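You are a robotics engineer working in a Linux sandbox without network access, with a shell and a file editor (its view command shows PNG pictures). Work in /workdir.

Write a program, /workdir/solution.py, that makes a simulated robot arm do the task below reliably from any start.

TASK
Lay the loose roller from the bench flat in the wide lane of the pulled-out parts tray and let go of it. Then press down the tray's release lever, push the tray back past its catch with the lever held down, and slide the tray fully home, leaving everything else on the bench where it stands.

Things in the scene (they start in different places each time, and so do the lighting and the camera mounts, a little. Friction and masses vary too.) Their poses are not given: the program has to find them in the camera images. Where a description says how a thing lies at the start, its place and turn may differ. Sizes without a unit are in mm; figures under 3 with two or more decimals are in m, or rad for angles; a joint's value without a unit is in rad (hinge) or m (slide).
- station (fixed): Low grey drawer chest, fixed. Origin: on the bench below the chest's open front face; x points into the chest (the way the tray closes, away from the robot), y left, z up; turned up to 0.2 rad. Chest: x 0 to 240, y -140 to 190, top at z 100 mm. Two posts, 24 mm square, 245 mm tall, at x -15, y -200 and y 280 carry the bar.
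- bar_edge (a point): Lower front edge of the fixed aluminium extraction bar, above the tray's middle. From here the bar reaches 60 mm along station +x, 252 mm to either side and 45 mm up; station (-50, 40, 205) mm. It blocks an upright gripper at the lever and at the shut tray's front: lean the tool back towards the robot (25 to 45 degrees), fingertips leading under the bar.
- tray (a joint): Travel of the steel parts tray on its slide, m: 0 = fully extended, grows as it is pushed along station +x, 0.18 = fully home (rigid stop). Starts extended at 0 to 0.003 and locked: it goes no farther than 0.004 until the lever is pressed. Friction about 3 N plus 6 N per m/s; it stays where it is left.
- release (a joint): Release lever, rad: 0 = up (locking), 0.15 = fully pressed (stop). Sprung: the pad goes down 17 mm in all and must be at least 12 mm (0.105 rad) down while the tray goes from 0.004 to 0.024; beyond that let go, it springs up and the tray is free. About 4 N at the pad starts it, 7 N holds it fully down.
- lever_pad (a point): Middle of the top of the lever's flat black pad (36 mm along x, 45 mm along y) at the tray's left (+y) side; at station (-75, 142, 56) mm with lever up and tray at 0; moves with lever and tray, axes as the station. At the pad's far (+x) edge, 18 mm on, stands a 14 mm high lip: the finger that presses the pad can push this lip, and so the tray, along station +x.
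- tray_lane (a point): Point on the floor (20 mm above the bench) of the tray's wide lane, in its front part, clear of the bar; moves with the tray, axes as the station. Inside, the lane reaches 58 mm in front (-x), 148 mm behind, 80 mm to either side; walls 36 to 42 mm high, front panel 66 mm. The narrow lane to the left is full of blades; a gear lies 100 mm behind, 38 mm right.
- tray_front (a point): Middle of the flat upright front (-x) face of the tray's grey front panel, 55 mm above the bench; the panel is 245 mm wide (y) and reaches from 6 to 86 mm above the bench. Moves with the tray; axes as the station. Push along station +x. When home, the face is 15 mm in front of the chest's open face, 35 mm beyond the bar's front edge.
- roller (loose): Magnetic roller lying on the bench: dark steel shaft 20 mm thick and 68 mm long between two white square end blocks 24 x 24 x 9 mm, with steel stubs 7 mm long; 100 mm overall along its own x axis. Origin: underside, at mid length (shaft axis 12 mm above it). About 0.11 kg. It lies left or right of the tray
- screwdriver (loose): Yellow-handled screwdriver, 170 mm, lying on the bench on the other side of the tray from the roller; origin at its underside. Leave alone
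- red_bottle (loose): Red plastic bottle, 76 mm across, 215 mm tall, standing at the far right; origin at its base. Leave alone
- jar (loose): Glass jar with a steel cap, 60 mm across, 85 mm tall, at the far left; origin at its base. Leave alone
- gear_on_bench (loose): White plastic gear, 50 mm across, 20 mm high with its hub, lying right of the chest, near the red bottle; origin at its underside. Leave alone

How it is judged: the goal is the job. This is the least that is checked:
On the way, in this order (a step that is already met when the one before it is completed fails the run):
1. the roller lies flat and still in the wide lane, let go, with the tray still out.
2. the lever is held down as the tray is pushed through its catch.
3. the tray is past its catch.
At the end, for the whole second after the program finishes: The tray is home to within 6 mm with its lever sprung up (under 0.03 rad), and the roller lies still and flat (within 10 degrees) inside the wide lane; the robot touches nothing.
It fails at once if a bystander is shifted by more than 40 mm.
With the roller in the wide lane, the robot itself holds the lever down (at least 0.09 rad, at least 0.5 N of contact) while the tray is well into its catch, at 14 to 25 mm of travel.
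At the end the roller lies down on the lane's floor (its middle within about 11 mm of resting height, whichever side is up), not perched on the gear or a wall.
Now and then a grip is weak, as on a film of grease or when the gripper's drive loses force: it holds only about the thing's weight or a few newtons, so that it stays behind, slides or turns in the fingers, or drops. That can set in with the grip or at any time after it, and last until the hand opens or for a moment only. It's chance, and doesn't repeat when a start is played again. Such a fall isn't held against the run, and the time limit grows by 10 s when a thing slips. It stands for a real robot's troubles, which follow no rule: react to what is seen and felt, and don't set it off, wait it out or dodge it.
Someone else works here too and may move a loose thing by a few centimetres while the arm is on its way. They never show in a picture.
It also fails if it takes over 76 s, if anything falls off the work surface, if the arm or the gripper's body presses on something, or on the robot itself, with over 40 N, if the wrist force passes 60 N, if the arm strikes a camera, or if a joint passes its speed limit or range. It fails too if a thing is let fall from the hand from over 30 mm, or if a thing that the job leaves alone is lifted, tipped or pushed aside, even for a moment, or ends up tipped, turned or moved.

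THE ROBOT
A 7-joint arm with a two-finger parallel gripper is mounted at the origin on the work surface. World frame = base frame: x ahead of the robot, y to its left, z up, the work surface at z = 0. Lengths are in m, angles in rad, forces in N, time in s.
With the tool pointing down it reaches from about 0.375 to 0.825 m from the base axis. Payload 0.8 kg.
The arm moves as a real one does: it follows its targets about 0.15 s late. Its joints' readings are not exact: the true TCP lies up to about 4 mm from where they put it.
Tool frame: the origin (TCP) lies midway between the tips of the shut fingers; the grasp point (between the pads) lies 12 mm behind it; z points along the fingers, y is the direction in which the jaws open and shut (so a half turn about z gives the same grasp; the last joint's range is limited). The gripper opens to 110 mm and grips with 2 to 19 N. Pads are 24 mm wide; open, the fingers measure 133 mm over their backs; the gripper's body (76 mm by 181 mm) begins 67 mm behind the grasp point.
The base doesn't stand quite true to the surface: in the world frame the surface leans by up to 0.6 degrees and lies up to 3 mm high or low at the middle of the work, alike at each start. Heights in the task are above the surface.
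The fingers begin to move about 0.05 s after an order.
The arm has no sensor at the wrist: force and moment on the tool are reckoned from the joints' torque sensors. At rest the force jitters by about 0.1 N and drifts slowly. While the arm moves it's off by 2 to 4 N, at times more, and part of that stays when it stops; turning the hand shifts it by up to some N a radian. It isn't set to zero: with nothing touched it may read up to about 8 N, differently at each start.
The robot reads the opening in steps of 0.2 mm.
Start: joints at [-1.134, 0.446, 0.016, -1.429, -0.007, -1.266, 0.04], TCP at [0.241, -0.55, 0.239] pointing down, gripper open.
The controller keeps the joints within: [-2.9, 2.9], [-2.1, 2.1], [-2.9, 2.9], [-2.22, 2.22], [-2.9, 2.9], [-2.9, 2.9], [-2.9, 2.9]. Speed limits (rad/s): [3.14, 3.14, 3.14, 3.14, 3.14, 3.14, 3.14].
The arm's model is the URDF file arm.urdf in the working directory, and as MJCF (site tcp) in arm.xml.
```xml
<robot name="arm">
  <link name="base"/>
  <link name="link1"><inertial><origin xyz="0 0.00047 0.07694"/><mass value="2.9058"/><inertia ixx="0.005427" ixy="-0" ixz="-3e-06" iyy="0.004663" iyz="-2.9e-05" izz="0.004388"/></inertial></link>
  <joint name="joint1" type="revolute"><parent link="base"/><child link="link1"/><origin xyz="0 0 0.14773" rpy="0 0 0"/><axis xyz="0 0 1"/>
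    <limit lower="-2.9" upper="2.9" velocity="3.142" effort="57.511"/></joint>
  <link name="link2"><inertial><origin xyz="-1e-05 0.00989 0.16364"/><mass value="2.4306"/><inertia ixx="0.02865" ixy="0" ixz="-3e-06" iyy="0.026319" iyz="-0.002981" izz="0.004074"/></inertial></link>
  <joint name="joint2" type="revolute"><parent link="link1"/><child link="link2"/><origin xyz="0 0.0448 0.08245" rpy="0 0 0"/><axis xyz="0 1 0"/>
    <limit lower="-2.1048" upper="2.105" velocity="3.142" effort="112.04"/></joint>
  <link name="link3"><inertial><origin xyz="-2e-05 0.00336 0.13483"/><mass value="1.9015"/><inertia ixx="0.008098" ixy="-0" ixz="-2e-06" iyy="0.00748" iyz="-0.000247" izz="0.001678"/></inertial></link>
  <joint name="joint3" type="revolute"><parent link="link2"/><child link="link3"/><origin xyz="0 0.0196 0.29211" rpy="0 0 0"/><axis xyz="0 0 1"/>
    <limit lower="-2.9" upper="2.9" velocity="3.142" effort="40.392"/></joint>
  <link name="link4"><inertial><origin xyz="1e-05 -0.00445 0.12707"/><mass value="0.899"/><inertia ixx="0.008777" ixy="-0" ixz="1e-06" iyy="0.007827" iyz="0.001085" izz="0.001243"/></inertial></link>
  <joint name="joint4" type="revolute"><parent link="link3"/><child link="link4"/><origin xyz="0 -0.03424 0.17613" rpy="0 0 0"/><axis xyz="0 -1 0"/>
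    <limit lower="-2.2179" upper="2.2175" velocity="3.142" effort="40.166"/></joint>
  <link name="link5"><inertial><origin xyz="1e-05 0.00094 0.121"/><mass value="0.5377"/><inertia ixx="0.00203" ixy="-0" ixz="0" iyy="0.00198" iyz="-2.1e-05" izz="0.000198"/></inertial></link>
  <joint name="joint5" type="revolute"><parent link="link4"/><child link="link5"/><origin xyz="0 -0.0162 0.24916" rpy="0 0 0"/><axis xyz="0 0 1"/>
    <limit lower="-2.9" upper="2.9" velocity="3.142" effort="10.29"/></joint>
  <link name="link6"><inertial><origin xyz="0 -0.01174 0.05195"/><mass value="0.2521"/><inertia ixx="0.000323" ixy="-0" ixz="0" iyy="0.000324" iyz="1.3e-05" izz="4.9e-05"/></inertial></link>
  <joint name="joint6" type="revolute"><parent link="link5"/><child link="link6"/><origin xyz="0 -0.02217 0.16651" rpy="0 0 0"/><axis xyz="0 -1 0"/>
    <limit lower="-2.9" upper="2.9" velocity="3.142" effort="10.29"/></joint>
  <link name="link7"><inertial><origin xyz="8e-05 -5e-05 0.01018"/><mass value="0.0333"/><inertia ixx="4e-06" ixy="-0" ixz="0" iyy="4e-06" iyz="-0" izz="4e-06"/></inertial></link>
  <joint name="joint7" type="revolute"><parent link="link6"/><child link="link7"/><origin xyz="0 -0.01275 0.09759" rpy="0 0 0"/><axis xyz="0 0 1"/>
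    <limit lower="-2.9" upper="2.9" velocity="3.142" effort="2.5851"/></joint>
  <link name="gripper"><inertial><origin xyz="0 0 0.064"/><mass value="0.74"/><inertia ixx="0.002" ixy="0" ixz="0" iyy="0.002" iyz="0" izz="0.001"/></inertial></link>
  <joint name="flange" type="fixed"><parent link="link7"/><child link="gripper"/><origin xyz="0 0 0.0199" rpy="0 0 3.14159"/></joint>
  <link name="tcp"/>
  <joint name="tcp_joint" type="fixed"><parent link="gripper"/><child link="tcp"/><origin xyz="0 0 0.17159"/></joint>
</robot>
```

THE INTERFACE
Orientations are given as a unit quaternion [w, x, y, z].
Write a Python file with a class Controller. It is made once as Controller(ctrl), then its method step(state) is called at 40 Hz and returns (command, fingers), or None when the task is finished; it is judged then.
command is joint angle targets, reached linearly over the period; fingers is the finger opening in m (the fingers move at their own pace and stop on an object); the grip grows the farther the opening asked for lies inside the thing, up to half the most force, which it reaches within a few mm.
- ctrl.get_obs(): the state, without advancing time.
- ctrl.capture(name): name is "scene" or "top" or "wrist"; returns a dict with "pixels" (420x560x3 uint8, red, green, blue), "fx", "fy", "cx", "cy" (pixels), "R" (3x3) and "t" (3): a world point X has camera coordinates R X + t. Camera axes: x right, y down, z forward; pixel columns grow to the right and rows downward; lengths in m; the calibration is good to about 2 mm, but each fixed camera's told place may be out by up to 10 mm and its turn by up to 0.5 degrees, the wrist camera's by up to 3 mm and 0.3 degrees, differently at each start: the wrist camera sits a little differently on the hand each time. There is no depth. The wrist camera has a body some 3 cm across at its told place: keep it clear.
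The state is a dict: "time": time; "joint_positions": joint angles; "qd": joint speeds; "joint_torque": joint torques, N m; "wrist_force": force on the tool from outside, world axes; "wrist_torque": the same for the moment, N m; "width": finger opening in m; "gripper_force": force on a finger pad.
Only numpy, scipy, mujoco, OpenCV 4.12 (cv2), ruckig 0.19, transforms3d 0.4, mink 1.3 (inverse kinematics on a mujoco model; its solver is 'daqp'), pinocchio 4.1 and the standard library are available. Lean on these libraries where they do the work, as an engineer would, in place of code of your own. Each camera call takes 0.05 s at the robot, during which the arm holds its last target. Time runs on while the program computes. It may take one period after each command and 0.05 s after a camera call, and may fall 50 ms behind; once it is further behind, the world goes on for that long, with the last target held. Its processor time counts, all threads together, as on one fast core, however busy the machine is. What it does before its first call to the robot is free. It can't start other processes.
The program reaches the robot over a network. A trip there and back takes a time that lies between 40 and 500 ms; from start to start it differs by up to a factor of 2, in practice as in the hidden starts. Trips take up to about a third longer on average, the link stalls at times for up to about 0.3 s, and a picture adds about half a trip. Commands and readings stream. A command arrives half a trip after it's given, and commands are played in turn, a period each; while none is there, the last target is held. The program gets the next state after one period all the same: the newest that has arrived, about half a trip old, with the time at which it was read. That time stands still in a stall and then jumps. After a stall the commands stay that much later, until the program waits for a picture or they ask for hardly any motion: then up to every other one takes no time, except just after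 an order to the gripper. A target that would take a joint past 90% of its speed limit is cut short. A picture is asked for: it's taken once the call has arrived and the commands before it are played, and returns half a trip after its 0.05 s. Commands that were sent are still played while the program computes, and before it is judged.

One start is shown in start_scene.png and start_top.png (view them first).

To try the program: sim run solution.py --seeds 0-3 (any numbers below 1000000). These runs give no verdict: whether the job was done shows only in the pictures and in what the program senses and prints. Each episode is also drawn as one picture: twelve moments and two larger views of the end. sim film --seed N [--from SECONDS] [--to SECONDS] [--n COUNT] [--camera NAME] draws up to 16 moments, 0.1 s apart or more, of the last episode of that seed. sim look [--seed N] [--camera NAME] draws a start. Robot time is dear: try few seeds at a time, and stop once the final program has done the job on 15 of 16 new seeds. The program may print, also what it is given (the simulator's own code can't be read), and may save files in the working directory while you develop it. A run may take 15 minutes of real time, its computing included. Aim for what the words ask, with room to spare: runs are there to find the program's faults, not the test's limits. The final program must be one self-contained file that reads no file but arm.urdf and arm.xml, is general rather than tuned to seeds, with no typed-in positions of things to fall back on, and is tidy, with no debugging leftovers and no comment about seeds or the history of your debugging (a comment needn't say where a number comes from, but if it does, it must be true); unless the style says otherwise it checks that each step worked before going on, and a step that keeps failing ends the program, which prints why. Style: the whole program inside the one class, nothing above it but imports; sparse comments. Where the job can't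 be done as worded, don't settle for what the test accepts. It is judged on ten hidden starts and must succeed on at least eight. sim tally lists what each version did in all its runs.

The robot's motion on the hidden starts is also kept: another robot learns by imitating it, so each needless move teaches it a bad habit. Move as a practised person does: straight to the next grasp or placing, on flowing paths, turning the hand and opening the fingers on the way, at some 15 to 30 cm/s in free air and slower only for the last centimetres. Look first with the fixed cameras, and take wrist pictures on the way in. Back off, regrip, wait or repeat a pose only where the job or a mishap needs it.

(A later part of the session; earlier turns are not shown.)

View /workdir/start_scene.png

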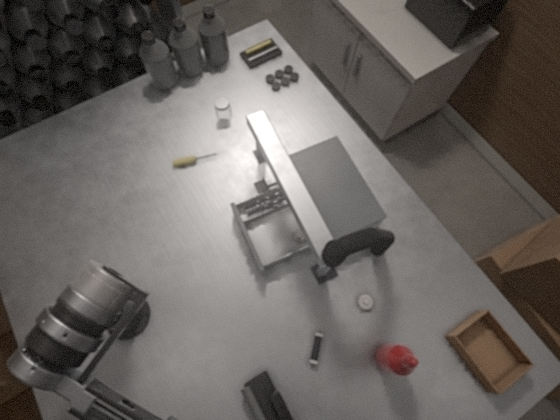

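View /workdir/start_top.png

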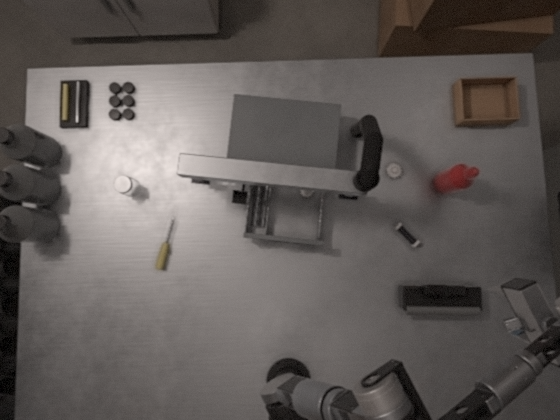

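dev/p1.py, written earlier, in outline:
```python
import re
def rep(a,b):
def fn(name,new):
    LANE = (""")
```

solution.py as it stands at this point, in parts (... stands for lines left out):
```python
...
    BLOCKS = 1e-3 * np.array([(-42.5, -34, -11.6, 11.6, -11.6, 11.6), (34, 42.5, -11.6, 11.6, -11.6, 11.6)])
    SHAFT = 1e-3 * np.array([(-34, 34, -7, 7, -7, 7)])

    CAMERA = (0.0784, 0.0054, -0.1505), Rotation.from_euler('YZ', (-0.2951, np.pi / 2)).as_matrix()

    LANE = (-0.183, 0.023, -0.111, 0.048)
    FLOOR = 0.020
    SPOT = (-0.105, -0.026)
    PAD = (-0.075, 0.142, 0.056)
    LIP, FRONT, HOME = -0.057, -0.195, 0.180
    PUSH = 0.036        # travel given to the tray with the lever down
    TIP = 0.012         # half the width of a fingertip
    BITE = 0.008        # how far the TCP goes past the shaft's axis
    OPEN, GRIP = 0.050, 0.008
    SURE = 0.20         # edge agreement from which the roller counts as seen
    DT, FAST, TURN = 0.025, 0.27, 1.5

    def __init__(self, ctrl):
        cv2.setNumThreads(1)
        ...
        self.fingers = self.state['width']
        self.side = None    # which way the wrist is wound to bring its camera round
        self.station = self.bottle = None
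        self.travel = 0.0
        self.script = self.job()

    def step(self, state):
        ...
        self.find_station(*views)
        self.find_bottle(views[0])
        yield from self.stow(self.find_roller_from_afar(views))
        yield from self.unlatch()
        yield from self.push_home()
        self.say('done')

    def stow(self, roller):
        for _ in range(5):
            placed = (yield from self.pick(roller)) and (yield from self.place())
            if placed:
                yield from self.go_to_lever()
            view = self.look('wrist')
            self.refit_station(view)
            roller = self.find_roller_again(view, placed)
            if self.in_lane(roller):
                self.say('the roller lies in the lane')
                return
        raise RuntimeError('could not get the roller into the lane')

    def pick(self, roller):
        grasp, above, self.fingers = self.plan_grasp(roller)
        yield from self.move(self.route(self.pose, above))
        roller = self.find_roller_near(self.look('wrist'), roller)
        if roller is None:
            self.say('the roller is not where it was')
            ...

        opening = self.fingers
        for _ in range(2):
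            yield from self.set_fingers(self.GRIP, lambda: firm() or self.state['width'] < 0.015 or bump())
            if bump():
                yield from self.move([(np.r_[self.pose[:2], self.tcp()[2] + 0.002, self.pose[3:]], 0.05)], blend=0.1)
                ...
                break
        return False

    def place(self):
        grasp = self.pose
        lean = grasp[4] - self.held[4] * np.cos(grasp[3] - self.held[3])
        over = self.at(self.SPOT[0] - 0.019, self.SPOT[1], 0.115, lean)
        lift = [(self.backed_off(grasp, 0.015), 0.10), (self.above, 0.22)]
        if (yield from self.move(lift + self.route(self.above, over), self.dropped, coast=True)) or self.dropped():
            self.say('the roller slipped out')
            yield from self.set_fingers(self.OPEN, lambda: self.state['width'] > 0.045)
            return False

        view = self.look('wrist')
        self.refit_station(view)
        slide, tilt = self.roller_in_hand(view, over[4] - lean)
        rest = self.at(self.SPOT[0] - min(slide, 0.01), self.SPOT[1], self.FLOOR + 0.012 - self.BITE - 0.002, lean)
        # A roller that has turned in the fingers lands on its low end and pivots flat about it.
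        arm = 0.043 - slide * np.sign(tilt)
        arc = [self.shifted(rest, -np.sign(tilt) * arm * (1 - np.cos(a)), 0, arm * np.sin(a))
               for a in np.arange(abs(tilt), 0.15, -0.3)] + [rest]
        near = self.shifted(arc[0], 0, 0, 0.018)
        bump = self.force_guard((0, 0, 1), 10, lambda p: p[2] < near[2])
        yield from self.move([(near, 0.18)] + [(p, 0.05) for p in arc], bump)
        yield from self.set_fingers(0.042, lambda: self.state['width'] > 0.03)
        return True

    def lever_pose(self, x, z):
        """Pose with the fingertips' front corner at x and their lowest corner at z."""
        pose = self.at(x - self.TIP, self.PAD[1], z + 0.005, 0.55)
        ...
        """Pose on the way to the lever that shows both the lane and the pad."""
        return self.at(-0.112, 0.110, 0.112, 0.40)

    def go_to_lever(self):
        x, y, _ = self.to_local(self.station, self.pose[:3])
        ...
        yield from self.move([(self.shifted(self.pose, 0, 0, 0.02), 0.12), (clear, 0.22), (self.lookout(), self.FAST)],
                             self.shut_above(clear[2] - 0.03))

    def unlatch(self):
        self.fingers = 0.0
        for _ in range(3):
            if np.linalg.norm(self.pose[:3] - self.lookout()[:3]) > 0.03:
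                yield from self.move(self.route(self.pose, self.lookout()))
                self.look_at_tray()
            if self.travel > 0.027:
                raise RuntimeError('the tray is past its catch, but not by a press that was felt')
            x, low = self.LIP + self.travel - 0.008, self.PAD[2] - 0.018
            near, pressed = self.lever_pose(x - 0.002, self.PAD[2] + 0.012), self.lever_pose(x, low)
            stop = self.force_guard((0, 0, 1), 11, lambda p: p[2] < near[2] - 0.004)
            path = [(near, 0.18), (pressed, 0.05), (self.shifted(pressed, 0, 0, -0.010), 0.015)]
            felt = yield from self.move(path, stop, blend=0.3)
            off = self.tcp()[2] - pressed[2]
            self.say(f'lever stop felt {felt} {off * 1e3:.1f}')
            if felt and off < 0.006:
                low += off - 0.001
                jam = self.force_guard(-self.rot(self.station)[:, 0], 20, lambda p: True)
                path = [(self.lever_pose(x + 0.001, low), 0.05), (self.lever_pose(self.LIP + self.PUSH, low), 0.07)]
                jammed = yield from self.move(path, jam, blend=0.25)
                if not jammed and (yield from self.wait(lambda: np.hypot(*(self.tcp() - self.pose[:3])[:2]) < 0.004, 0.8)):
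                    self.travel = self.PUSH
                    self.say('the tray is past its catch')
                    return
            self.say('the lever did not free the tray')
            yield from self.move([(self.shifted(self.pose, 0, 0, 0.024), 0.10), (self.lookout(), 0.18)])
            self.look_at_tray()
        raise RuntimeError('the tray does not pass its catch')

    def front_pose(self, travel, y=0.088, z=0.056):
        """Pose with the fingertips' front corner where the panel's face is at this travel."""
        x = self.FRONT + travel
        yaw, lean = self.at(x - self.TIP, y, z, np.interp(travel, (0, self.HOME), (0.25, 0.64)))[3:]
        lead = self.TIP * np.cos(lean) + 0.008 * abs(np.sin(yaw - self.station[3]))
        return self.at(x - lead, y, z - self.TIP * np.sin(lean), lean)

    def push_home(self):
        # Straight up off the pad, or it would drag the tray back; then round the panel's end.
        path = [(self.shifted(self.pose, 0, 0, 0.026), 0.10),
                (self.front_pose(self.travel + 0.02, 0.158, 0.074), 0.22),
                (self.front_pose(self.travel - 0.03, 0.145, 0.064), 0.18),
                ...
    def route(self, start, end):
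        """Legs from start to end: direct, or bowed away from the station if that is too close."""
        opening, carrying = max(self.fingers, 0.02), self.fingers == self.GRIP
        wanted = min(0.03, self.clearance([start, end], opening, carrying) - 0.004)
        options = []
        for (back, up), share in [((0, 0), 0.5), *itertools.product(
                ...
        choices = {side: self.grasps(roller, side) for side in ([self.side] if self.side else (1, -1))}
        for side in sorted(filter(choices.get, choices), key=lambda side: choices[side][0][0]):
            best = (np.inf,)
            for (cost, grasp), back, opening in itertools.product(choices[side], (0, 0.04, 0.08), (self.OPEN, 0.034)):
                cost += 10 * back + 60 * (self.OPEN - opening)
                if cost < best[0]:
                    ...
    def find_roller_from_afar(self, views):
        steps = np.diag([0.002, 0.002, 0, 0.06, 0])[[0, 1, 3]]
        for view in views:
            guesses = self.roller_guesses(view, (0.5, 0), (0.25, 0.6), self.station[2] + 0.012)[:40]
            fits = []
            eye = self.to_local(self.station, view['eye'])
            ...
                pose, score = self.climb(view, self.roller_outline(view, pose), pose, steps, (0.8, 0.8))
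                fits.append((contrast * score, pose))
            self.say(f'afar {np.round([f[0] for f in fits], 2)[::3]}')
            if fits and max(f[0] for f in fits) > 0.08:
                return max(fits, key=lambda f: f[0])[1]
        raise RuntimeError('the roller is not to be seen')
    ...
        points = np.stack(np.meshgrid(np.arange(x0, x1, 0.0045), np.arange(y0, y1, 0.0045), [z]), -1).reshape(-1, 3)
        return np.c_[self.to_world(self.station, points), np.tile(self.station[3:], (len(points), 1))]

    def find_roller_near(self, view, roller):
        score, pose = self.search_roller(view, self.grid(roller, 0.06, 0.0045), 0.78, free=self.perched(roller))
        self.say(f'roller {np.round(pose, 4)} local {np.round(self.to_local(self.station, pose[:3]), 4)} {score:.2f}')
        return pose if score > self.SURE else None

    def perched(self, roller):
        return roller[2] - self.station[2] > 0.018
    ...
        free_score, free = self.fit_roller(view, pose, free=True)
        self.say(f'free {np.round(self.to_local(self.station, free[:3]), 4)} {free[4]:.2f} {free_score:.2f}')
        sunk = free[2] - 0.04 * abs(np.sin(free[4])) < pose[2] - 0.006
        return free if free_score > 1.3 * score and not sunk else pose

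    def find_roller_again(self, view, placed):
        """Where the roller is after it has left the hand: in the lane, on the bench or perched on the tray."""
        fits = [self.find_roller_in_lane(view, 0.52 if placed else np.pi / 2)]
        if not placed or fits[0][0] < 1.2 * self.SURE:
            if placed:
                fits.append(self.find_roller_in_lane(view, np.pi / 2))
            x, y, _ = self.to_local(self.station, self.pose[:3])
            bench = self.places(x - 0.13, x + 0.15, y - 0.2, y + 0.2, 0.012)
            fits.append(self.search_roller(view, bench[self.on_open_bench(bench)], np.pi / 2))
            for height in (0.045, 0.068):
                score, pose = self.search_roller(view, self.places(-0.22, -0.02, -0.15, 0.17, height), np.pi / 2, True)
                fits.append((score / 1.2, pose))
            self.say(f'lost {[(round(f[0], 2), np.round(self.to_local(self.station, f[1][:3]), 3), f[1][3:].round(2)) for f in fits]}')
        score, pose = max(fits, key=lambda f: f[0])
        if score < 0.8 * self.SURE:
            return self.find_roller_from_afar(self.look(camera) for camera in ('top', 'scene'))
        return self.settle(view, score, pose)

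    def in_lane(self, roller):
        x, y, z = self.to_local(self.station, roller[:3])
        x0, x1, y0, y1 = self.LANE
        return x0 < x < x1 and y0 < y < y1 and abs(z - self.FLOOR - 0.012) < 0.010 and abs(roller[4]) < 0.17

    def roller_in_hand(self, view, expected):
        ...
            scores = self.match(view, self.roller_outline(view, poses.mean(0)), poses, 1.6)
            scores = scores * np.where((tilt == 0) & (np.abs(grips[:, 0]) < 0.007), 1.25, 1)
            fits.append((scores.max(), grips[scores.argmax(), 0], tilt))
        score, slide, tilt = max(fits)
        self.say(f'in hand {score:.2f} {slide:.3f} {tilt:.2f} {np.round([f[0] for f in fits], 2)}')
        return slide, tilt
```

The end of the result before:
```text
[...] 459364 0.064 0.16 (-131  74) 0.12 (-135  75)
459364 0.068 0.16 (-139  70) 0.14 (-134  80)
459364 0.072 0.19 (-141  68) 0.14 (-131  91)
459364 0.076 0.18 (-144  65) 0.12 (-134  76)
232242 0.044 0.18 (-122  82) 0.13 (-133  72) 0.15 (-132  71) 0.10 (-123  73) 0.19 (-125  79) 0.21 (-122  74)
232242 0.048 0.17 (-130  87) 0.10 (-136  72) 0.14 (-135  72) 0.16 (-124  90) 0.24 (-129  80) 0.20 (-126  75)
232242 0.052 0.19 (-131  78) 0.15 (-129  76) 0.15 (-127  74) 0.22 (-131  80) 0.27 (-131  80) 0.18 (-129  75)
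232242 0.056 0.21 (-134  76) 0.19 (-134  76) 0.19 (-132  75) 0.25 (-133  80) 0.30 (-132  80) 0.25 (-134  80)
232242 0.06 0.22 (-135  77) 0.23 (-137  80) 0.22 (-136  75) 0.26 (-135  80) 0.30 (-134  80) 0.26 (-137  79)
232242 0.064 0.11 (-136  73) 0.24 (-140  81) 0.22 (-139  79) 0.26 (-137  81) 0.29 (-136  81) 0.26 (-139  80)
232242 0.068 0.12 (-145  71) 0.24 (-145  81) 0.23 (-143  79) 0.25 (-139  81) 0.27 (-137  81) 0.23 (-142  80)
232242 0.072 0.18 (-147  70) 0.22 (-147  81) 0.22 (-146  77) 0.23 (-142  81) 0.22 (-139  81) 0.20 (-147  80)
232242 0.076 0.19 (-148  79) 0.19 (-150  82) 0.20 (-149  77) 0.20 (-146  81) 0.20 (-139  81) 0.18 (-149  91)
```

```bash
cd /workdir; cat > dev/p12.py <<'E'
import sys; sys.path.insert(0,'dev')
import p1,re; from p1 import rep,fn
fn('place','''
    def place(self):
        lean = np.clip(self.pose[4] - self.held[4] * np.cos(self.pose[3] - self.held[3]), 0, 0.3)
        over = self.at(self.SPOT[0] - 0.019, self.SPOT[1], 0.115, lean)
        lift = [(self.backed_off(self.pose, 0.015), 0.10), (self.above, 0.22)]
        yield from self.move(lift + self.route(self.above, over), self.dropped, coast=True)
        view = None if self.dropped() else self.look('wrist')
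        if self.dropped():
            self.say('the roller slipped out')
            yield from self.set_fingers(self.OPEN, lambda: self.state['width'] > self.OPEN - 0.005)
            return False

        self.refit_station(view)
        slide, tilt = self.roller_in_hand(view, over[4] - lean)
        rest = self.at(self.SPOT[0] - min(slide, 0.01), self.SPOT[1], self.FLOOR + self.AXIS - self.BITE - 0.002, lean)
        # A roller that has turned in the fingers lands on its low end and pivots flat about it.
        arm = 0.043 - slide * np.sign(tilt)
        arc = [self.shifted(rest, -np.sign(tilt) * arm * (1 - np.cos(a)), 0, arm * np.sin(a))
               for a in np.arange(abs(tilt), 0.15, -0.3)] + [rest]
        near = self.shifted(arc[0], 0, 0, 0.018)
        bump = self.force_guard((0, 0, 1), 10, lambda p: p[2] < near[2])
        yield from self.move([(near, 0.18)] + [(pose, 0.05) for pose in arc], lambda: bump() or self.empty())
        yield from self.set_fingers(0.042, lambda: self.state['width'] > 0.03)
        return True
''')
fn('go_to_lever','''
    def leave_lane(self):
        x, y, z = self.to_local(self.station, self.pose[:3])
        clear = self.at(min(x, -0.118), y + 0.01, max(z + 0.02, 0.095), self.pose[4])

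        def shut_when_clear():
            if self.tcp()[2] > clear[2] - 0.03:
                self.fingers = 0.0

        path = [(self.shifted(self.pose, 0, 0, 0.02), 0.12), (clear, 0.22), (self.lookout(), self.FAST)]
        yield from self.move(path, shut_when_clear)
''')
rep("self.go_to_lever()","self.leave_lane()")
p1.s=re.sub(r"    def shut_above\(.*?return watch\n\n","",p1.s,flags=re.S)
fn('dropped','''
    def empty(self):
        return self.state['width'] < 0.015

    def dropped(self):
        """Reopens the fingers once the roller is lost; true when the hand is then high enough to look."""
        if self.empty():
            self.fingers = self.OPEN
        return self.fingers == self.OPEN and self.tcp()[2] > min(self.above[2], 0.11) - 0.02
''')
rep("self.state['width'] < 0.015 or bump()","self.empty() or bump()")
fn('unlatch','''
    def unlatch(self):
        """Pushes the tray through its catch; returns the legs that then take the hand off the pad."""
        self.fingers = 0.0
        if np.linalg.norm(self.pose[:3] - self.lookout()[:3]) > 0.03:
            yield from self.move(self.route(self.pose, self.lookout()))
            self.refit_station(self.look('wrist'))
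        for _ in range(3):
            through = yield from self.press_and_push()
            # Straight up off the pad, or the fingers would drag the tray back.
            lift = [(self.shifted(self.pose, 0, 0, 0.026), 0.10)]
            if through:
                self.travel = self.PUSH
                return lift
            self.say('the push through the catch did not feel right')
            yield from self.move(lift + [(self.lookout(), 0.18)])
            view = self.look('wrist')
            self.travel = max(0.0, self.tray_travel(view))
            self.refit_station(view)
            if self.travel > 0.027:
                return []
        raise RuntimeError('the tray does not pass its catch')

    def press_and_push(self):
        x, low = self.LIP + self.travel - 0.008, self.PAD[2] - 0.018
        near, pressed = self.lever_pose(x - 0.002, self.PAD[2] + 0.012), self.lever_pose(x, low)
        stop = self.force_guard((0, 0, 1), 11, lambda p: p[2] < near[2] - 0.004)
        path = [(near, 0.18), (pressed, 0.05), (self.shifted(pressed, 0, 0, -0.010), 0.015)]
        felt = yield from self.move(path, stop, blend=0.3)
        short = self.tcp()[2] - pressed[2]
        if not felt or short > 0.007:
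            return False
        low += short - 0.001
        jam = self.force_guard(-self.rot(self.station)[:, 0], 20, lambda p: True)
        path = [(self.lever_pose(x + 0.001, low), 0.05), (self.lever_pose(self.LIP + self.PUSH, low), 0.07)]
        if (yield from self.move(path, jam, blend=0.25)):
            return False
        return (yield from self.wait(lambda: np.linalg.norm((self.tcp() - self.pose[:3])[:2]) < 0.005, 0.8))
''')
rep("""        yield from self.unlatch()
        yield from self.push_home()
        self.say('done')
""","""        self.say('the roller lies in the lane')
        lift = yield from self.unlatch()
        self.say('the tray is past its catch')
        yield from self.push_home(lift)
        self.say(f'the tray is home, seen at {1e3 * self.travel:.0f} mm')
""")
rep("""                self.say('the roller lies in the lane')
                return
""","""                return
""")
fn('push_home','''
    def push_home(self, lift):
        path = lift + [(self.front_pose(self.travel + 0.02, 0.158, 0.074), 0.22),   # round the panel's end
                       (self.front_pose(self.travel - 0.028, 0.145, 0.064), 0.18),
                       (self.front_pose(self.travel - 0.022, 0.095), 0.18),
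                       (self.front_pose(self.travel + 0.006), 0.09)]
        forward = self.rot(self.station)[:, 0]
        home = self.front_pose(self.HOME)[:3] @ forward
        for _ in range(3):
            stages = np.linspace(min(self.travel, 0.15), self.HOME - 0.022, 4)[1:]
            path += [(self.front_pose(travel), 0.16) for travel in stages]
            path += [(self.front_pose(self.HOME - 0.006), 0.05), (self.front_pose(self.HOME + 0.009), 0.013)]
            level = self.state['wrist_force'][:2]
            stop = self.force_guard(-forward, 7, lambda p: p @ forward > home - 0.015)
            felt = yield from self.move(
                path, lambda: stop() or np.linalg.norm(self.state['wrist_force'][:2] - level) > 22, blend=0.35)
            short = home - self.tcp() @ forward
            yield from self.move([(self.shifted(self.pose, -0.045, 0, 0.012), 0.15)], blend=0.2)
            if short > 0.03:
                raise RuntimeError('the hand met something well before the tray was home')
            self.travel = self.tray_travel(self.look('wrist'))
            if felt and (short < 0.005 or self.travel > self.HOME - 0.005):
                return
            self.say('the tray is not home yet')
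            path = []
        raise RuntimeError('the tray does not go home')
''')
rep("lead = self.TIP * np.cos(lean) + 0.008 * abs(np.sin(yaw - self.station[3]))","lead = self.TIP * np.cos(lean) + 0.008 * abs(np.sin(yaw - self.station[3])) + 0.002")
p1.s=re.sub(r"    def look_at_tray\(.*?refit_station\(view\)\n\n","",p1.s,flags=re.S)
fn('find_roller_near','''
    def find_roller_near(self, view, roller):
        score, pose = self.search_roller(view, self.grid(roller, 0.06, 0.0045), 0.78, free=roller[4] != 0)
        return pose if score > self.SEEN else None
''')
p1.s=re.sub(r"    def find_roller_in_lane\(.*?return score, pose\n\n","",p1.s,flags=re.S)
fn('find_roller_again','''
    def find_roller_again(self, view, placed):
        """Where the roller is after it has left the hand: in the lane, on the bench or perched on the tray."""
        x0, x1, y0, y1 = self.LANE
        lane = self.places(x0 + 0.012, x1 - 0.05, y0 + 0.012, y1 - 0.01, self.FLOOR + self.AXIS)
        score, pose = self.search_roller(view, lane, 0.52) if placed else (0, None)
        if score < 1.4 * self.SEEN:
            x, y, _ = self.to_local(self.station, self.pose[:3])
            bench = self.places(x - 0.13, x + 0.15, y - 0.22, y + 0.22, self.AXIS)
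            blades = self.places(x0 + 0.03, -0.04, 0.06, 0.105, self.BLADES + self.AXIS)
            walls = self.places(-0.2, -0.04, -0.12, 0.165, 0.072)
            fits = [self.search_roller(view, places, np.pi / 2)
                    for places in (lane, bench[self.on_open_bench(bench)], blades)]
            propped = [self.search_roller(view, walls, np.pi / 2)]
            propped += [self.search_roller(view, self.places(-0.22, -0.04, -0.16, 0.05, 0.048), np.pi / 2, free=True)]
            score, pose = max(fits + [(score / 1.25, pose) for score, pose in propped], key=lambda fit: fit[0])
        if score < self.SEEN:
            return self.find_roller_from_afar(self.look(camera) for camera in ('top', 'scene'))
        return self.settle(view, score, pose)
''')
rep("        return free if free_score > 1.3 * score and not sunk else pose","        return free if free_score > 1.35 * score and not sunk else pose")
rep("    SURE = 0.20 ","    SEEN = 0.17 ")
rep("    FLOOR = 0.020\n","    FLOOR, BLADES = 0.020, 0.047\n")
rep("    PUSH = 0.036","    AXIS = 0.012        # height of the roller's axis over what it lies on\n    PUSH = 0.036")
rep("    SPOT = (-0.105, -0.026)\n","    SPOT = (-0.105, -0.026)     # where the roller is laid\n")
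rep("    DT, FAST, TURN = 0.025, 0.27, 1.5\n","    DT = 0.025\n    FAST, TURN = 0.27, 1.5      # m/s in free air; rad/s of the hand and of any joint\n")
rep("    CAMERA = (","    # Place and turn of the wrist camera in the tool frame.\n    CAMERA = (")
rep("(self.OPEN, 0.034)","(self.OPEN, 0.032)")
rep("self.station[2] + 0.012)[:40]","self.station[2] + self.AXIS)[:40]")
rep("abs(z - self.FLOOR - 0.012)","abs(z - self.FLOOR - self.AXIS)")
rep("for f in fits) > 0.08","for f in fits) > 0.07")
rep("wanted = min(0.03, self.clearance([start, end], opening, carrying) - 0.004)","wanted = np.clip(self.clearance([start, end], opening, carrying) - 0.004, 0.001, 0.03)")
rep("        self.travel = 0.0\n","        self.held = self.above = None\n        self.travel = 0.0\n")
p1.s=re.sub(r" *self\.say\(f'(afar|station|free|in hand) .*\n","",p1.s)
rep("        score, slide, tilt = max(fits)\n        return slide, tilt\n","        return max(fits)[1:]\n")
open('solution.py','w').write(p1.s)
E
python dev/p12.py; sed -n '/# Frames/,$p' solution.py; awk 'length>120' solution.py
```

```text
    # Frames

    @staticmethod
    def rot(poses):
        return Rotation.from_euler('ZY', np.asarray(poses)[..., 3:5] * (1, -1)).as_matrix()

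    def tool_rot(self, poses):
        return self.rot(poses) * (-1, 1, -1)

    def to_world(self, pose, points):
        return np.asarray(points) @ self.rot(pose).T + pose[:3]

    def to_local(self, pose, points):
        return (np.asarray(points) - pose[:3]) @ self.rot(pose)

    def at(self, x, y, z, lean, side=None):
        """Hand pose at a point of the station: square to it, or nearly if the wrist runs out of turn."""
        side = side or self.side
        position = self.to_world(self.station, (x, y, z))
        yaw = self.station[3] + np.pi * (1 - side)
        roll = side * (np.arctan2(position[1], position[0]) + np.pi - yaw)
        relief = np.clip(roll - np.interp(lean, (0.25, 0.55), (2.95, np.pi)), 0, 0.3)
        return self.leaned([*position, yaw + side * relief, lean])

    def shifted(self, pose, *offset):
        return pose + np.r_[self.rot(self.station) @ offset, 0, 0]

    def backed_off(self, pose, distance):
        return pose - np.r_[distance * self.tool_rot(pose)[:, 2], 0, 0]

    def cramp(self, poses):
        """How much nearer the wrist is to the shoulder than the elbow can fold for."""
        wrist = poses[..., :3] - 0.289 * self.tool_rot(poses)[..., 2]
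        return np.where(poses[..., 3] > np.pi, 0.429, 0.410) - np.linalg.norm(wrist - (0, 0, 0.23), axis=-1)

    def leaned(self, poses):
        """The poses, leaning as asked or less if the elbow needs it."""
        poses = np.array(poses)
        for _ in range(4):
            cramp = self.cramp(poses)
            slope = (self.cramp(poses + (0, 0, 0, 0, 0.01)) - cramp) / 0.01
            poses[..., 4] -= np.maximum(cramp, 0) * np.maximum(slope, 0) / (slope ** 2 + 0.01)
        return poses

    def tool(self, q):
        self.arm.update(q)
        return self.arm.data.site_xpos[0].copy(), self.arm.data.site_xmat[0].reshape(3, 3).copy()

    def tcp(self):
        return self.tool(self.state['joint_positions'])[0]

    # Moving

    def solve(self, pose, seed=None, rounds=20):
        """Joints for a pose, and how far they miss it. The forearm takes the turn the last joint can't."""
        bearing = np.arctan2(pose[1], pose[0])
        roll = bearing + np.pi - pose[3]
        last = roll / (1 + (roll / 2.75) ** 6) ** (1 / 6)
        posture = np.array([bearing, 0.5, 0, -1.9, roll - last, -0.5, last])
        self.arm.update(posture if seed is None else seed)
        self.posture_task.set_target(posture)
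        self.tool_task.set_target(mink.SE3.from_rotation_and_translation(
            mink.SO3.from_matrix(self.tool_rot(pose)), pose[:3]))
        for _ in range(rounds):
            dq = mink.solve_ik(self.arm, [self.tool_task, self.posture_task], 1.0, 'daqp', 0.01, limits=self.limits)
            self.arm.integrate_inplace(dq / max(1, np.abs(dq).max() / 0.4), 1.0)
            if np.abs(dq).max() < 3e-4:
                break
        return self.arm.q.copy(), np.linalg.norm(self.tool_task.compute_error(self.arm) * self.tool_task.cost)

    def plan(self, path, blend):
        """Rows of pose and joints, a period apart, along (pose, speed) legs with rounded corners."""
        rows, times, start = [np.r_[self.pose, self.q]], [0.0], self.pose
        for end, speed in path:
            length = np.linalg.norm(end[:3] - start[:3])
            count = 1 + int(max(length / 0.015, np.abs(end[3:] - start[3:]).max() / 0.08))
            for pose in self.leaned(np.linspace(start, end, count + 1)[1:]):
                q, miss = self.solve(pose, rows[-1][5:], 6)
                if miss > 0.2:
                    raise RuntimeError('the path leaves the reach of the arm')
                rows.append(np.r_[pose, q])
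                turn = np.abs(rows[-1] - rows[-2])[3:].max()
                times.append(times[-1] + max(length / count / speed, turn / self.TURN, 1e-6))
            start = end
        half = max(1, round(blend / self.DT / 2))
        ticks = np.arange(1 - half, times[-1] / self.DT + half) * self.DT
        rows = np.stack([np.interp(ticks, times, column) for column in np.transpose(rows)], 1)
        window = np.hanning(2 * half + 1)
        return convolve1d(rows, window / window.sum(), axis=0, mode='nearest')

    def move(self, path, stop=None, blend=0.45, coast=False):
        """Follows a path; returns True if the stop test ended it, at once or coasting to rest."""
        rows = self.plan(path, blend)
        index, rate, stopped = 0.0, 1.0, False
        while index <= len(rows) - 1 and rate > 0:
            k = int(index)
            self.pose, self.q = np.split(rows[k] + index % 1 * (rows[min(k + 1, len(rows) - 1)] - rows[k]), [5])
            yield
            stopped = stopped or (stop is not None and stop())
            if stopped and not coast:
                # The targets run ahead of the arm: take them back to where it is.
                self.q = self.q + np.clip(self.state['joint_positions'] - self.q, -0.06, 0.06)
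                self.pose = np.r_[self.tool(self.q)[0], self.pose[3:]]
                yield
                break
            rate -= 0.1 * stopped
            index += rate
        return stopped

    def clearance(self, poses, opening, carrying=False):
        """Least distance from the hand at these poses to the station and the bottle."""
        poses = np.atleast_2d(poses)
        w = opening / 2
        parts = np.array([(-0.016, 0.016, -w - 0.04, w + 0.04, -0.093, -0.079),
                          (-0.012, 0.012, -w - 0.016, w + 0.016, -0.079, -0.035),
                          (-0.05 if carrying else -0.012, 0.05 if carrying else 0.012, -w - 0.008, w + 0.008, -0.035, 0)])
        hand = np.vstack([self.hand_points, self.box_edges(parts, 0.015)[0]])
        points = (hand @ self.tool_rot(poses).transpose(0, 2, 1) + poses[:, None, :3]).reshape(-1, 3)
        local = self.to_local(self.station, points).astype(np.float32)
        gaps = []
        for box in np.vstack([self.FIXED[:4], self.TRAY[[0, 2, 3, 4, 6, 7]]]).astype(np.float32):
            outside = np.maximum(np.maximum(box[0::2] - local, local - box[1::2]), 0)
            gaps.append(np.sqrt(np.einsum('ij,ij->i', outside, outside).min()))
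        if self.bottle is not None:
            gaps.append(np.hypot(np.maximum(np.hypot(*(points[:, :2] - self.bottle).T) - 0.045, 0),
                                 np.maximum(points[:, 2] - 0.215, 0)).min())
        return min(gaps)

    def route(self, start, end):
        """Legs from start to end: direct, or bowed away from the station if that is too close."""
        opening, carrying = max(self.fingers, 0.02), self.fingers == self.GRIP
        wanted = np.clip(self.clearance([start, end], opening, carrying) - 0.004, 0.001, 0.03)
        options = []
        for (back, up), share in [((0, 0), 0.5), *itertools.product(
                ((0.03, 0.01), (0, 0.04), (0.06, 0.02), (0.10, 0.04)), (0.5, 0.2, 0.8, 0, 1))]:
            via = self.shifted(start + share * (end - start), -back, 0, up)
            if abs(end[3] - start[3]) > 1:
                via[2] += 2 * max(0, self.cramp(via * (1, 1, 1, 1, 0)) + 0.04)
            poses = self.leaned(np.vstack([np.linspace(start, via, 6 + round(20 * share)),
                                           np.linspace(via, end, 26 - round(20 * share))]))
            options.append((self.clearance(poses, opening, carrying), via))
            if options[-1][0] >= wanted:
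                break
        gap, via = max(options, key=lambda option: option[0])
        if gap <= 0:
            raise RuntimeError('no free way for the hand')
        return [(via, self.FAST), (end, self.FAST)]

    def grasps(self, roller, side):
        """Reachable grasps with the wrist wound to one side, as (cost, pose), cheapest first."""
        spot = self.at(*self.SPOT, self.FLOOR, 0.28, side)
        lever = self.at(*self.PAD, 0.5, side)
        later = [self.solve(pose)[0] for pose in (spot, lever)]
        bearing = np.arctan2(roller[1], roller[0])
        options = []
        for flip, share in itertools.product(range(-2, 5), (1, 0.5, 0)):
            yaw = roller[3] + flip * np.pi
            if -0.7 < side * (bearing + np.pi - yaw) < 3.8:
                grasp = self.leaned([*roller[:3], yaw, share * spot[4] + roller[4] * (-1) ** flip])
                grasp = self.backed_off(grasp, -self.BITE)
                q, miss = self.solve(grasp)
                cost = np.linalg.norm(np.diff([self.q, q, *later], axis=0), axis=1).sum()
                cost += 0.25 * (abs(yaw - self.pose[3]) + abs(spot[3] - yaw)) - 8 * lever[4]
                if miss < 0.04:
                    options.append((cost + 2 * (np.cos(yaw - bearing) < 0) + 1 - share, grasp))
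        return sorted(options, key=lambda option: option[0])

    def plan_grasp(self, roller):
        """The grasp, a pose above it and the opening, with room for the hand and little joint travel."""
        choices = {side: self.grasps(roller, side) for side in ([self.side] if self.side else (1, -1))}
        for side in sorted(filter(choices.get, choices), key=lambda side: choices[side][0][0]):
            best = (np.inf,)
            for (cost, grasp), back, opening in itertools.product(choices[side], (0, 0.04, 0.08), (self.OPEN, 0.032)):
                cost += 10 * back + 60 * (self.OPEN - opening)
                if cost < best[0]:
                    above = self.leaned(self.shifted(self.backed_off(grasp, 0.10), -back, 0, 0))
                    gap = self.clearance([grasp, *np.linspace(self.backed_off(grasp, 0.03), above, 4)], opening)
                    cost += 250 * max(0, 0.018 - gap)
                    if gap > 0 and cost < best[0]:
                        best = cost, grasp, above, opening
            if best[0] < np.inf:
                self.side = side
                return best[1:]
        raise RuntimeError('no room to grasp the roller')

    # Seeing

    @staticmethod
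    def project(view, points):
        p = points @ view['R'].T + view['t']
        return p[..., :2] / np.maximum(p[..., 2:], 0.01) * (view['fx'], view['fy']) + (view['cx'], view['cy'])

    def look(self, camera):
        view = dict(self.ctrl.capture(camera))
        self.state = self.ctrl.get_obs()
        view['R'], view['t'] = np.array(view['R']), np.array(view['t'])
        view['eye'] = -view['R'].T @ view['t']
        grey = cv2.cvtColor(view['pixels'], cv2.COLOR_RGB2GRAY).astype(np.float32)
        view['grey'] = grey = cv2.GaussianBlur(np.log(grey + 20), (0, 0), 0.7)
        gx, gy = (cv2.Sobel(grey, cv2.CV_32F, *d, scale=0.125) for d in ((1, 0), (0, 1)))
        # Edge directions as doubled angles: blind to polarity, and noise averages out.
        norm = gx * gx + gy * gy + 0.035 ** 2
        view['edges'] = {0: cv2.merge([(gx * gx - gy * gy) / norm, 2 * gx * gy / norm])}
        if camera == 'wrist':
            turn = (self.CAMERA[1] @ view['R']).T
            view['tool'] = view['eye'] - turn @ self.CAMERA[0], turn
            self.blank_hand(view)
        return view

    def blank_hand(self, view):
        position, turn = view['tool']
        w = self.state['width'] / 2
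        for sign in (-1, 1):
            for y1, z0, z1 in ((w + 0.008, -0.03, 0.002), (w + 0.015, -0.08, -0.03), (0.1, -0.095, -0.079)):
                y0 = w - 0.001 if y1 < 0.1 else 0
                corners = np.array(list(itertools.product((-0.013, 0.013), (sign * y0, sign * y1), (z0, z1))))
                pixel = self.project(view, corners @ turn.T + position).astype(np.int32)
                cv2.fillConvexPoly(view['edges'][0], cv2.convexHull(pixel), (0, 0))
        view['edges'][0][pixel[:, 1].min():] = 0

    @staticmethod
    def edge_field(view, blur):
        fields = view['edges']
        if blur not in fields:
            surround = cv2.blur(fields[0], (int(4 * blur) * 2 + 5,) * 2)
            fields[blur] = cv2.GaussianBlur(fields[0], (0, 0), blur) - 0.5 * surround
        return fields[blur]

    @staticmethod
    def box_edges(boxes, spacing):
        """Points along the boxes' edges, and the edges' directions."""
        points, tangents = [], []
        for box in boxes.reshape(-1, 3, 2):
            for axis, (low, high) in enumerate(box):
                n = round((high - low) / spacing)
                along = low + (np.arange(n) + 0.5) * (high - low) / max(n, 1)
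                points += itertools.product(*[along if k == axis else box[k] for k in range(3)])
                tangents += [axis] * (4 * n)
        return np.array(points), np.eye(3)[tangents]

    @staticmethod
    def visible(points, eye, boxes):
        ray = (eye - points + 1e-9)[:, None]
        a = (boxes[:, 0::2] + 3e-4 - points[:, None]) / ray
        b = (boxes[:, 1::2] - 3e-4 - points[:, None]) / ray
        enter, leave = np.minimum(a, b).max(2), np.maximum(a, b).min(2)
        return ~((enter < leave) & (leave > 0) & (enter < 1)).any(1)

    def station_outline(self, view, pose, spacing, travel=0.0, tray_only=False):
        tray = self.TRAY + (travel, travel, 0, 0, 0, 0)
        boxes = np.vstack([self.FIXED, tray])
        points, tangents = self.box_edges(tray if tray_only else boxes, spacing)
        pixel = self.project(view, self.to_world(pose, points))
        keep = ((pixel > 0) & (pixel < view['grey'].shape[::-1])).all(1)
        keep[keep] = self.visible(points[keep], self.to_local(pose, view['eye']), boxes)
        return points[keep], tangents[keep]

    def roller_outline(self, view, pose):
        eye = self.to_local(pose, view['eye'])
        x, up = np.array([1.0, 0, 0]), eye * (0, 1, 1) / np.hypot(*eye[1:])
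        side = np.cross(up, x)
        shaft = np.linspace(-0.032, 0.032, 16)[:, None] * x
        angle = np.linspace(-1.2, 1.2, 9)[:, None]
        rim, rim_tangents = np.cos(angle) * up + np.sin(angle) * side, np.cos(angle) * side - np.sin(angle) * up
        points, tangents = self.box_edges(self.BLOCKS, 0.005)
        points = np.vstack([points, *(part for k in (-1, 1) for part in (shaft + k * 0.01 * side, 0.01 * rim + k * 0.0335 * x))])
        tangents = np.vstack([tangents, *[np.tile(x, (16, 1)), rim_tangents] * 2])
        keep = self.visible(points, eye, np.vstack([self.BLOCKS, self.SHAFT]))
        return points[keep], tangents[keep]

    def match(self, view, outline, poses, blur):
        """Mean agreement of an outline with the picture's edges, for each pose."""
        if len(outline[0]) == 0:
            return np.zeros(len(poses))
        points, tangents = (a.astype(np.float32).T for a in outline)
        turn = (view['R'] @ self.rot(poses)).astype(np.float32)
        p = turn @ points + (poses[:, :3] @ view['R'].T + view['t']).astype(np.float32)[:, :, None]
        d = turn @ tangents
        depth = np.maximum(p[:, 2], 0.01)
        x, y = p[:, 0] / depth, p[:, 1] / depth
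        dx, dy = d[:, 0] - x * d[:, 2], d[:, 1] - y * d[:, 2]
        field = cv2.remap(self.edge_field(view, blur), x * float(view['fx']) + float(view['cx']),
                          y * float(view['fy']) + float(view['cy']), cv2.INTER_LINEAR)
        agree = (field[..., 0] * (dy * dy - dx * dx) - field[..., 1] * 2 * dx * dy) / (dx * dx + dy * dy + 0.01)
        return agree.mean(1)

    def climb(self, view, outline, pose, steps, blurs):
        """Pattern search along the rows of steps, which are halved from one blur to the next."""
        moves = np.array(list(itertools.product((0, -1, 1), repeat=len(steps)))) @ steps
        for blur in blurs:
            for _ in range(6):
                scores = self.match(view, outline, pose + moves, blur)
                best = scores.argmax()
                pose = pose + moves[best]
                if best == 0:
                    break
            moves = moves / 2
        return pose, scores[best]

    @staticmethod
    def grid(pose, reach, step):
        offsets = np.arange(-round(reach / step), round(reach / step) + 1) * step
        return pose + np.pad(np.stack(np.meshgrid(offsets, offsets), -1).reshape(-1, 2), ((0, 0), (0, 3)))

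    def find_station(self, top, scene):
        steps = np.diag([0.005, 0.005, 0, 0.015, 0])[[0, 1, 3]]
        poses = self.grid(np.array([0.65, 0, 0, 0, 0]), 0.28, 0.009)
        poses = poses[np.abs(poses[:, 0] - 0.65) < 0.15]
        outline = self.station_outline(top, poses.mean(0), 0.035)
        found = []
        for yaw in np.linspace(-0.2, 0.2, 9):
            poses[:, 3] = yaw
            scores = self.match(top, outline, poses, 1.6)
            found.append((scores.max(), poses[scores.argmax()].copy()))
        fits = [self.climb(top, self.station_outline(top, p, 0.015), p, steps, (1.6, 0.8, 0.8))
                for _, p in sorted(found, key=lambda f: -f[0])[:4]]
        pose, score = max(fits, key=lambda f: f[1])
        if score < 0.15:
            raise RuntimeError('the station is not to be seen')
        outline = self.station_outline(scene, pose, 0.015)
        poses = self.grid(pose, 0.03, 0.005)
        other, score = self.climb(scene, outline, poses[self.match(scene, outline, poses, 1.6).argmax()],
                                  steps, (1.6, 0.8, 0.8))
        self.station = (pose + other) / 2 if score > 0.15 else pose

    def refit_station(self, view):
        outline = self.station_outline(view, self.station, 0.012, self.travel)
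        poses = self.grid(self.station, 0.018, 0.003)
        scores = self.match(view, outline, poses, 2.5)
        steps = np.diag([0.002, 0.002, 0.002, 0.008, 0])[:4]
        fits = [self.climb(view, outline, p, steps, (2.5, 1.2, 1.2))
                for p in (self.station, poses[scores.argmax()])]
        pose, score = max(fits, key=lambda f: f[1])
        if score > 0.1 and len(outline[0]) > 150:
            self.station = pose

    def tray_travel(self, view):
        forward = np.r_[self.rot(self.station)[:, 0], 0, 0]
        fits = []
        for travel in np.arange(0, 0.19, 0.02):
            outline = self.station_outline(view, self.station, 0.006, travel, tray_only=True)
            shifts = np.arange(-0.01, 0.01, 0.001)
            scores = self.match(view, outline, self.station + shifts[:, None] * forward, 2.5)
            fits.append((scores.max() * np.sqrt(len(outline[0])), travel + shifts[scores.argmax()]))
        return max(fits)[1]

    def find_bottle(self, view):
        red, green, blue = cv2.blur(view['pixels'], (3, 3)).astype(np.float32).transpose(2, 0, 1)
        mask = ((red > 1.8 * green + 5) & (green < 1.25 * blue)).astype(np.uint8)
        count, _, stats, centres = cv2.connectedComponentsWithStats(mask)
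        if count > 1:
            u, v = centres[1 + stats[1:, cv2.CC_STAT_AREA].argmax()]
            ray = view['R'].T @ ((u - view['cx']) / view['fx'], (v - view['cy']) / view['fy'], 1)
            self.bottle = (view['eye'] + ray * (0.10 - view['eye'][2]) / ray[2])[:2]

    def roller_guesses(self, view, centre, reach, height):
        """Places at one height where a dark shaft runs between two bright blocks, best first."""
        xs, ys = (np.arange(c - r, c + r, 0.003) for c, r in zip(centre, np.broadcast_to(reach, 2)))
        plane = np.stack(np.meshgrid(xs, ys, [height], indexing='ij'), -1)[:, :, 0]
        pixel = self.project(view, plane).astype(np.float32)
        flat = cv2.remap(view['grey'], pixel, None, cv2.INTER_LINEAR, borderMode=cv2.BORDER_REPLICATE)
        padded = np.pad(cv2.GaussianBlur(flat, (0, 0), 0.7), 16, mode='edge')

        def mean(yaw, us, vs):
            c, s = np.cos(yaw) / 3, np.sin(yaw) / 3
            shifts = [(16 + round(u * c - v * s), 16 + round(u * s + v * c)) for u in us for v in vs]
            return sum(padded[i:i + len(xs), j:j + len(ys)] for i, j in shifts) / len(shifts)

        yaws, scores = np.arange(-9, 9) * np.pi / 18, []
        for yaw in yaws:
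            shaft = np.maximum(*(mean(yaw, (12 * k, 24 * k), (-5, 0, 5)) for k in (-1, 1)))
            ends = np.minimum(*(mean(yaw, (39 * k,), (-7, 0, 7)) for k in (-1, 1)))
            sides = np.minimum(*(mean(yaw, (-22, 0, 22), (17 * k,)) for k in (-1, 1)))
            scores.append(np.minimum(ends - shaft, 0.3 * (ends - shaft) + np.maximum(sides - shaft, 0)))
        best, which = np.max(scores, 0), np.argmax(scores, 0)
        peaks = map(tuple, np.argwhere((best == cv2.dilate(best, np.ones((5, 5)))) & (best > 0.05)))
        return [(best[k], np.array([*plane[k], yaws[which[k]], 0])) for k in sorted(peaks, key=lambda k: -best[k])]

    def on_open_bench(self, poses):
        x, y, _ = self.to_local(self.station, poses[..., :3]).T
        return ~((x > -0.205) & (np.abs(y) < 0.125) | (x > -0.04) & (y > -0.235) & (y < 0.315))

    def find_roller_from_afar(self, views):
        steps = np.diag([0.002, 0.002, 0, 0.06, 0])[[0, 1, 3]]
        for view in views:
            guesses = self.roller_guesses(view, (0.5, 0), (0.25, 0.6), self.station[2] + self.AXIS)[:40]
            fits = []
            eye = self.to_local(self.station, view['eye'])
            guesses = [(contrast, pose) for contrast, pose in guesses if self.on_open_bench(pose) and self.visible(
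                self.to_local(self.station, pose[None, :3]), eye, np.vstack([self.FIXED, self.TRAY]))[0]]
            for contrast, pose in guesses[:6]:
                pose, score = self.climb(view, self.roller_outline(view, pose), pose, steps, (0.8, 0.8))
                fits.append((contrast * score, pose))
            if fits and max(f[0] for f in fits) > 0.07:
                return max(fits, key=lambda f: f[0])[1]
        raise RuntimeError('the roller is not to be seen')

    def contrast(self, view, poses):
        """From 0 to 1: how much brighter the roller's blocks would be than its shaft."""
        blocks = list(itertools.product((-0.0385, 0.0385), (-0.006, 0.006), [0.012]))
        shaft = list(itertools.product((-0.02, -0.007, 0.007, 0.02), (-0.004, 0.004), [0.004]))
        points = np.array(blocks + shaft) @ self.rot(poses).transpose(0, 2, 1) + poses[:, None, :3]
        grey = cv2.remap(view['grey'], self.project(view, points).astype(np.float32), None,
                         cv2.INTER_LINEAR, borderMode=cv2.BORDER_REPLICATE)
        return np.clip((grey[:, :4].mean(1) - np.median(grey[:, 4:], 1)) / 0.45, 0, 1)

    def fit_roller(self, view, pose, free=False):
        """Refines a pose to (score, pose); if free, its height and tilt too."""
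        steps = np.diag([0.002, 0.002, 0, 0.05, 0.10])
        ray = view['eye'] - pose[:3]
        steps[2, :3] = 0.006 * ray / np.linalg.norm(ray)
        points, tangents = self.roller_outline(view, pose)
        seen = self.visible(self.to_local(self.station, self.to_world(pose, points)),
                            self.to_local(self.station, view['eye']), np.vstack([self.FIXED, self.TRAY[:5]]))
        pose, score = self.climb(view, (points[seen], tangents[seen]), pose,
                                 steps if free else steps[[0, 1, 3]], (2.5, 1.2, 1.2))
        # Blades and walls mimic the shaft's long edges, so the cross edges must agree too.
        across = seen & (tangents[:, 0] == 0)
        score = min(score, self.match(view, (points[across], tangents[across]), pose[None], 1.2)[0])
        return score * seen.mean() * self.contrast(view, pose[None])[0], pose

    def search_roller(self, view, poses, turn, free=False):
        """Best (score, pose) of the roller among these places, turned by up to turn either way."""
        middle, poses, found = poses.mean(0), poses.copy(), []
        for yaw in middle[3] + np.arange(-turn, turn + 0.01, 0.13):
            poses[:, 3] = yaw
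            outline = [part[::2] for part in self.roller_outline(view, np.r_[middle[:3], yaw, middle[4]])]
            scores = self.match(view, outline, poses, 2.5)
            best = np.argsort(-scores)[:60]
            scores = scores[best] * (0.2 + self.contrast(view, poses[best]))
            found.append((scores.max(), poses[best[scores.argmax()]].copy()))
        fits = [self.fit_roller(view, pose, free) for _, pose in sorted(found, key=lambda f: -f[0])[:3]]
        return max(fits, key=lambda f: f[0])

    def places(self, x0, x1, y0, y1, z):
        """A grid of poses over a rectangle of the station's frame."""
        points = np.stack(np.meshgrid(np.arange(x0, x1, 0.0045), np.arange(y0, y1, 0.0045), [z]), -1).reshape(-1, 3)
        return np.c_[self.to_world(self.station, points), np.tile(self.station[3:], (len(points), 1))]

    def find_roller_near(self, view, roller):
        score, pose = self.search_roller(view, self.grid(roller, 0.06, 0.0045), 0.78, free=roller[4] != 0)
        return pose if score > self.SEEN else None

    def perched(self, roller):
        return roller[2] - self.station[2] > 0.018

    def settle(self, view, score, pose):
        """A pose lying flat, unless a raised or tilted one fits the picture clearly better."""
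        free_score, free = self.fit_roller(view, pose, free=True)
        sunk = free[2] - 0.04 * abs(np.sin(free[4])) < pose[2] - 0.006
        return free if free_score > 1.35 * score and not sunk else pose

    def find_roller_again(self, view, placed):
        """Where the roller is after it has left the hand: in the lane, on the bench or perched on the tray."""
        x0, x1, y0, y1 = self.LANE
        lane = self.places(x0 + 0.012, x1 - 0.05, y0 + 0.012, y1 - 0.01, self.FLOOR + self.AXIS)
        score, pose = self.search_roller(view, lane, 0.52) if placed else (0, None)
        if score < 1.4 * self.SEEN:
            x, y, _ = self.to_local(self.station, self.pose[:3])
            bench = self.places(x - 0.13, x + 0.15, y - 0.22, y + 0.22, self.AXIS)
            blades = self.places(x0 + 0.03, -0.04, 0.06, 0.105, self.BLADES + self.AXIS)
            walls = self.places(-0.2, -0.04, -0.12, 0.165, 0.072)
            fits = [self.search_roller(view, places, np.pi / 2)
                    for places in (lane, bench[self.on_open_bench(bench)], blades)]
            propped = [self.search_roller(view, walls, np.pi / 2)]
            propped += [self.search_roller(view, self.places(-0.22, -0.04, -0.16, 0.05, 0.048), np.pi / 2, free=True)]
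            score, pose = max(fits + [(score / 1.25, pose) for score, pose in propped], key=lambda fit: fit[0])
        if score < self.SEEN:
            return self.find_roller_from_afar(self.look(camera) for camera in ('top', 'scene'))
        return self.settle(view, score, pose)

    def in_lane(self, roller):
        x, y, z = self.to_local(self.station, roller[:3])
        x0, x1, y0, y1 = self.LANE
        return x0 < x < x1 and y0 < y < y1 and abs(z - self.FLOOR - self.AXIS) < 0.010 and abs(roller[4]) < 0.17

    def roller_in_hand(self, view, expected):
        """How far the roller's middle has slid ahead of the grip, and how far it has tilted."""
        position, turn = view['tool']
        yaw = np.arctan2(-turn[0, 1], turn[1, 1])
        grips = 1e-3 * np.array(list(itertools.product(range(-24, 25, 2), (-3, -1, 1, 3), (1, 4, 7, 10, 13))))
        fits = []
        for tilt in np.arange(-10, 11) * 0.15:
            pose = np.array([*position, yaw, expected + tilt])
            poses = pose + grips @ np.pad([self.rot(pose)[:, 0], turn[:, 1], -turn[:, 2]], ((0, 0), (0, 2)))
            scores = self.match(view, self.roller_outline(view, poses.mean(0)), poses, 1.6)
            scores = scores * np.where((tilt == 0) & (np.abs(grips[:, 0]) < 0.007), 1.25, 1)
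            fits.append((scores.max(), grips[scores.argmax(), 0], tilt))
        return max(fits)[1:]
                          (-0.05 if carrying else -0.012, 0.05 if carrying else 0.012, -w - 0.008, w + 0.008, -0.035, 0)])
        points = np.vstack([points, *(part for k in (-1, 1) for part in (shaft + k * 0.01 * side, 0.01 * rim + k * 0.0335 * x))])
```

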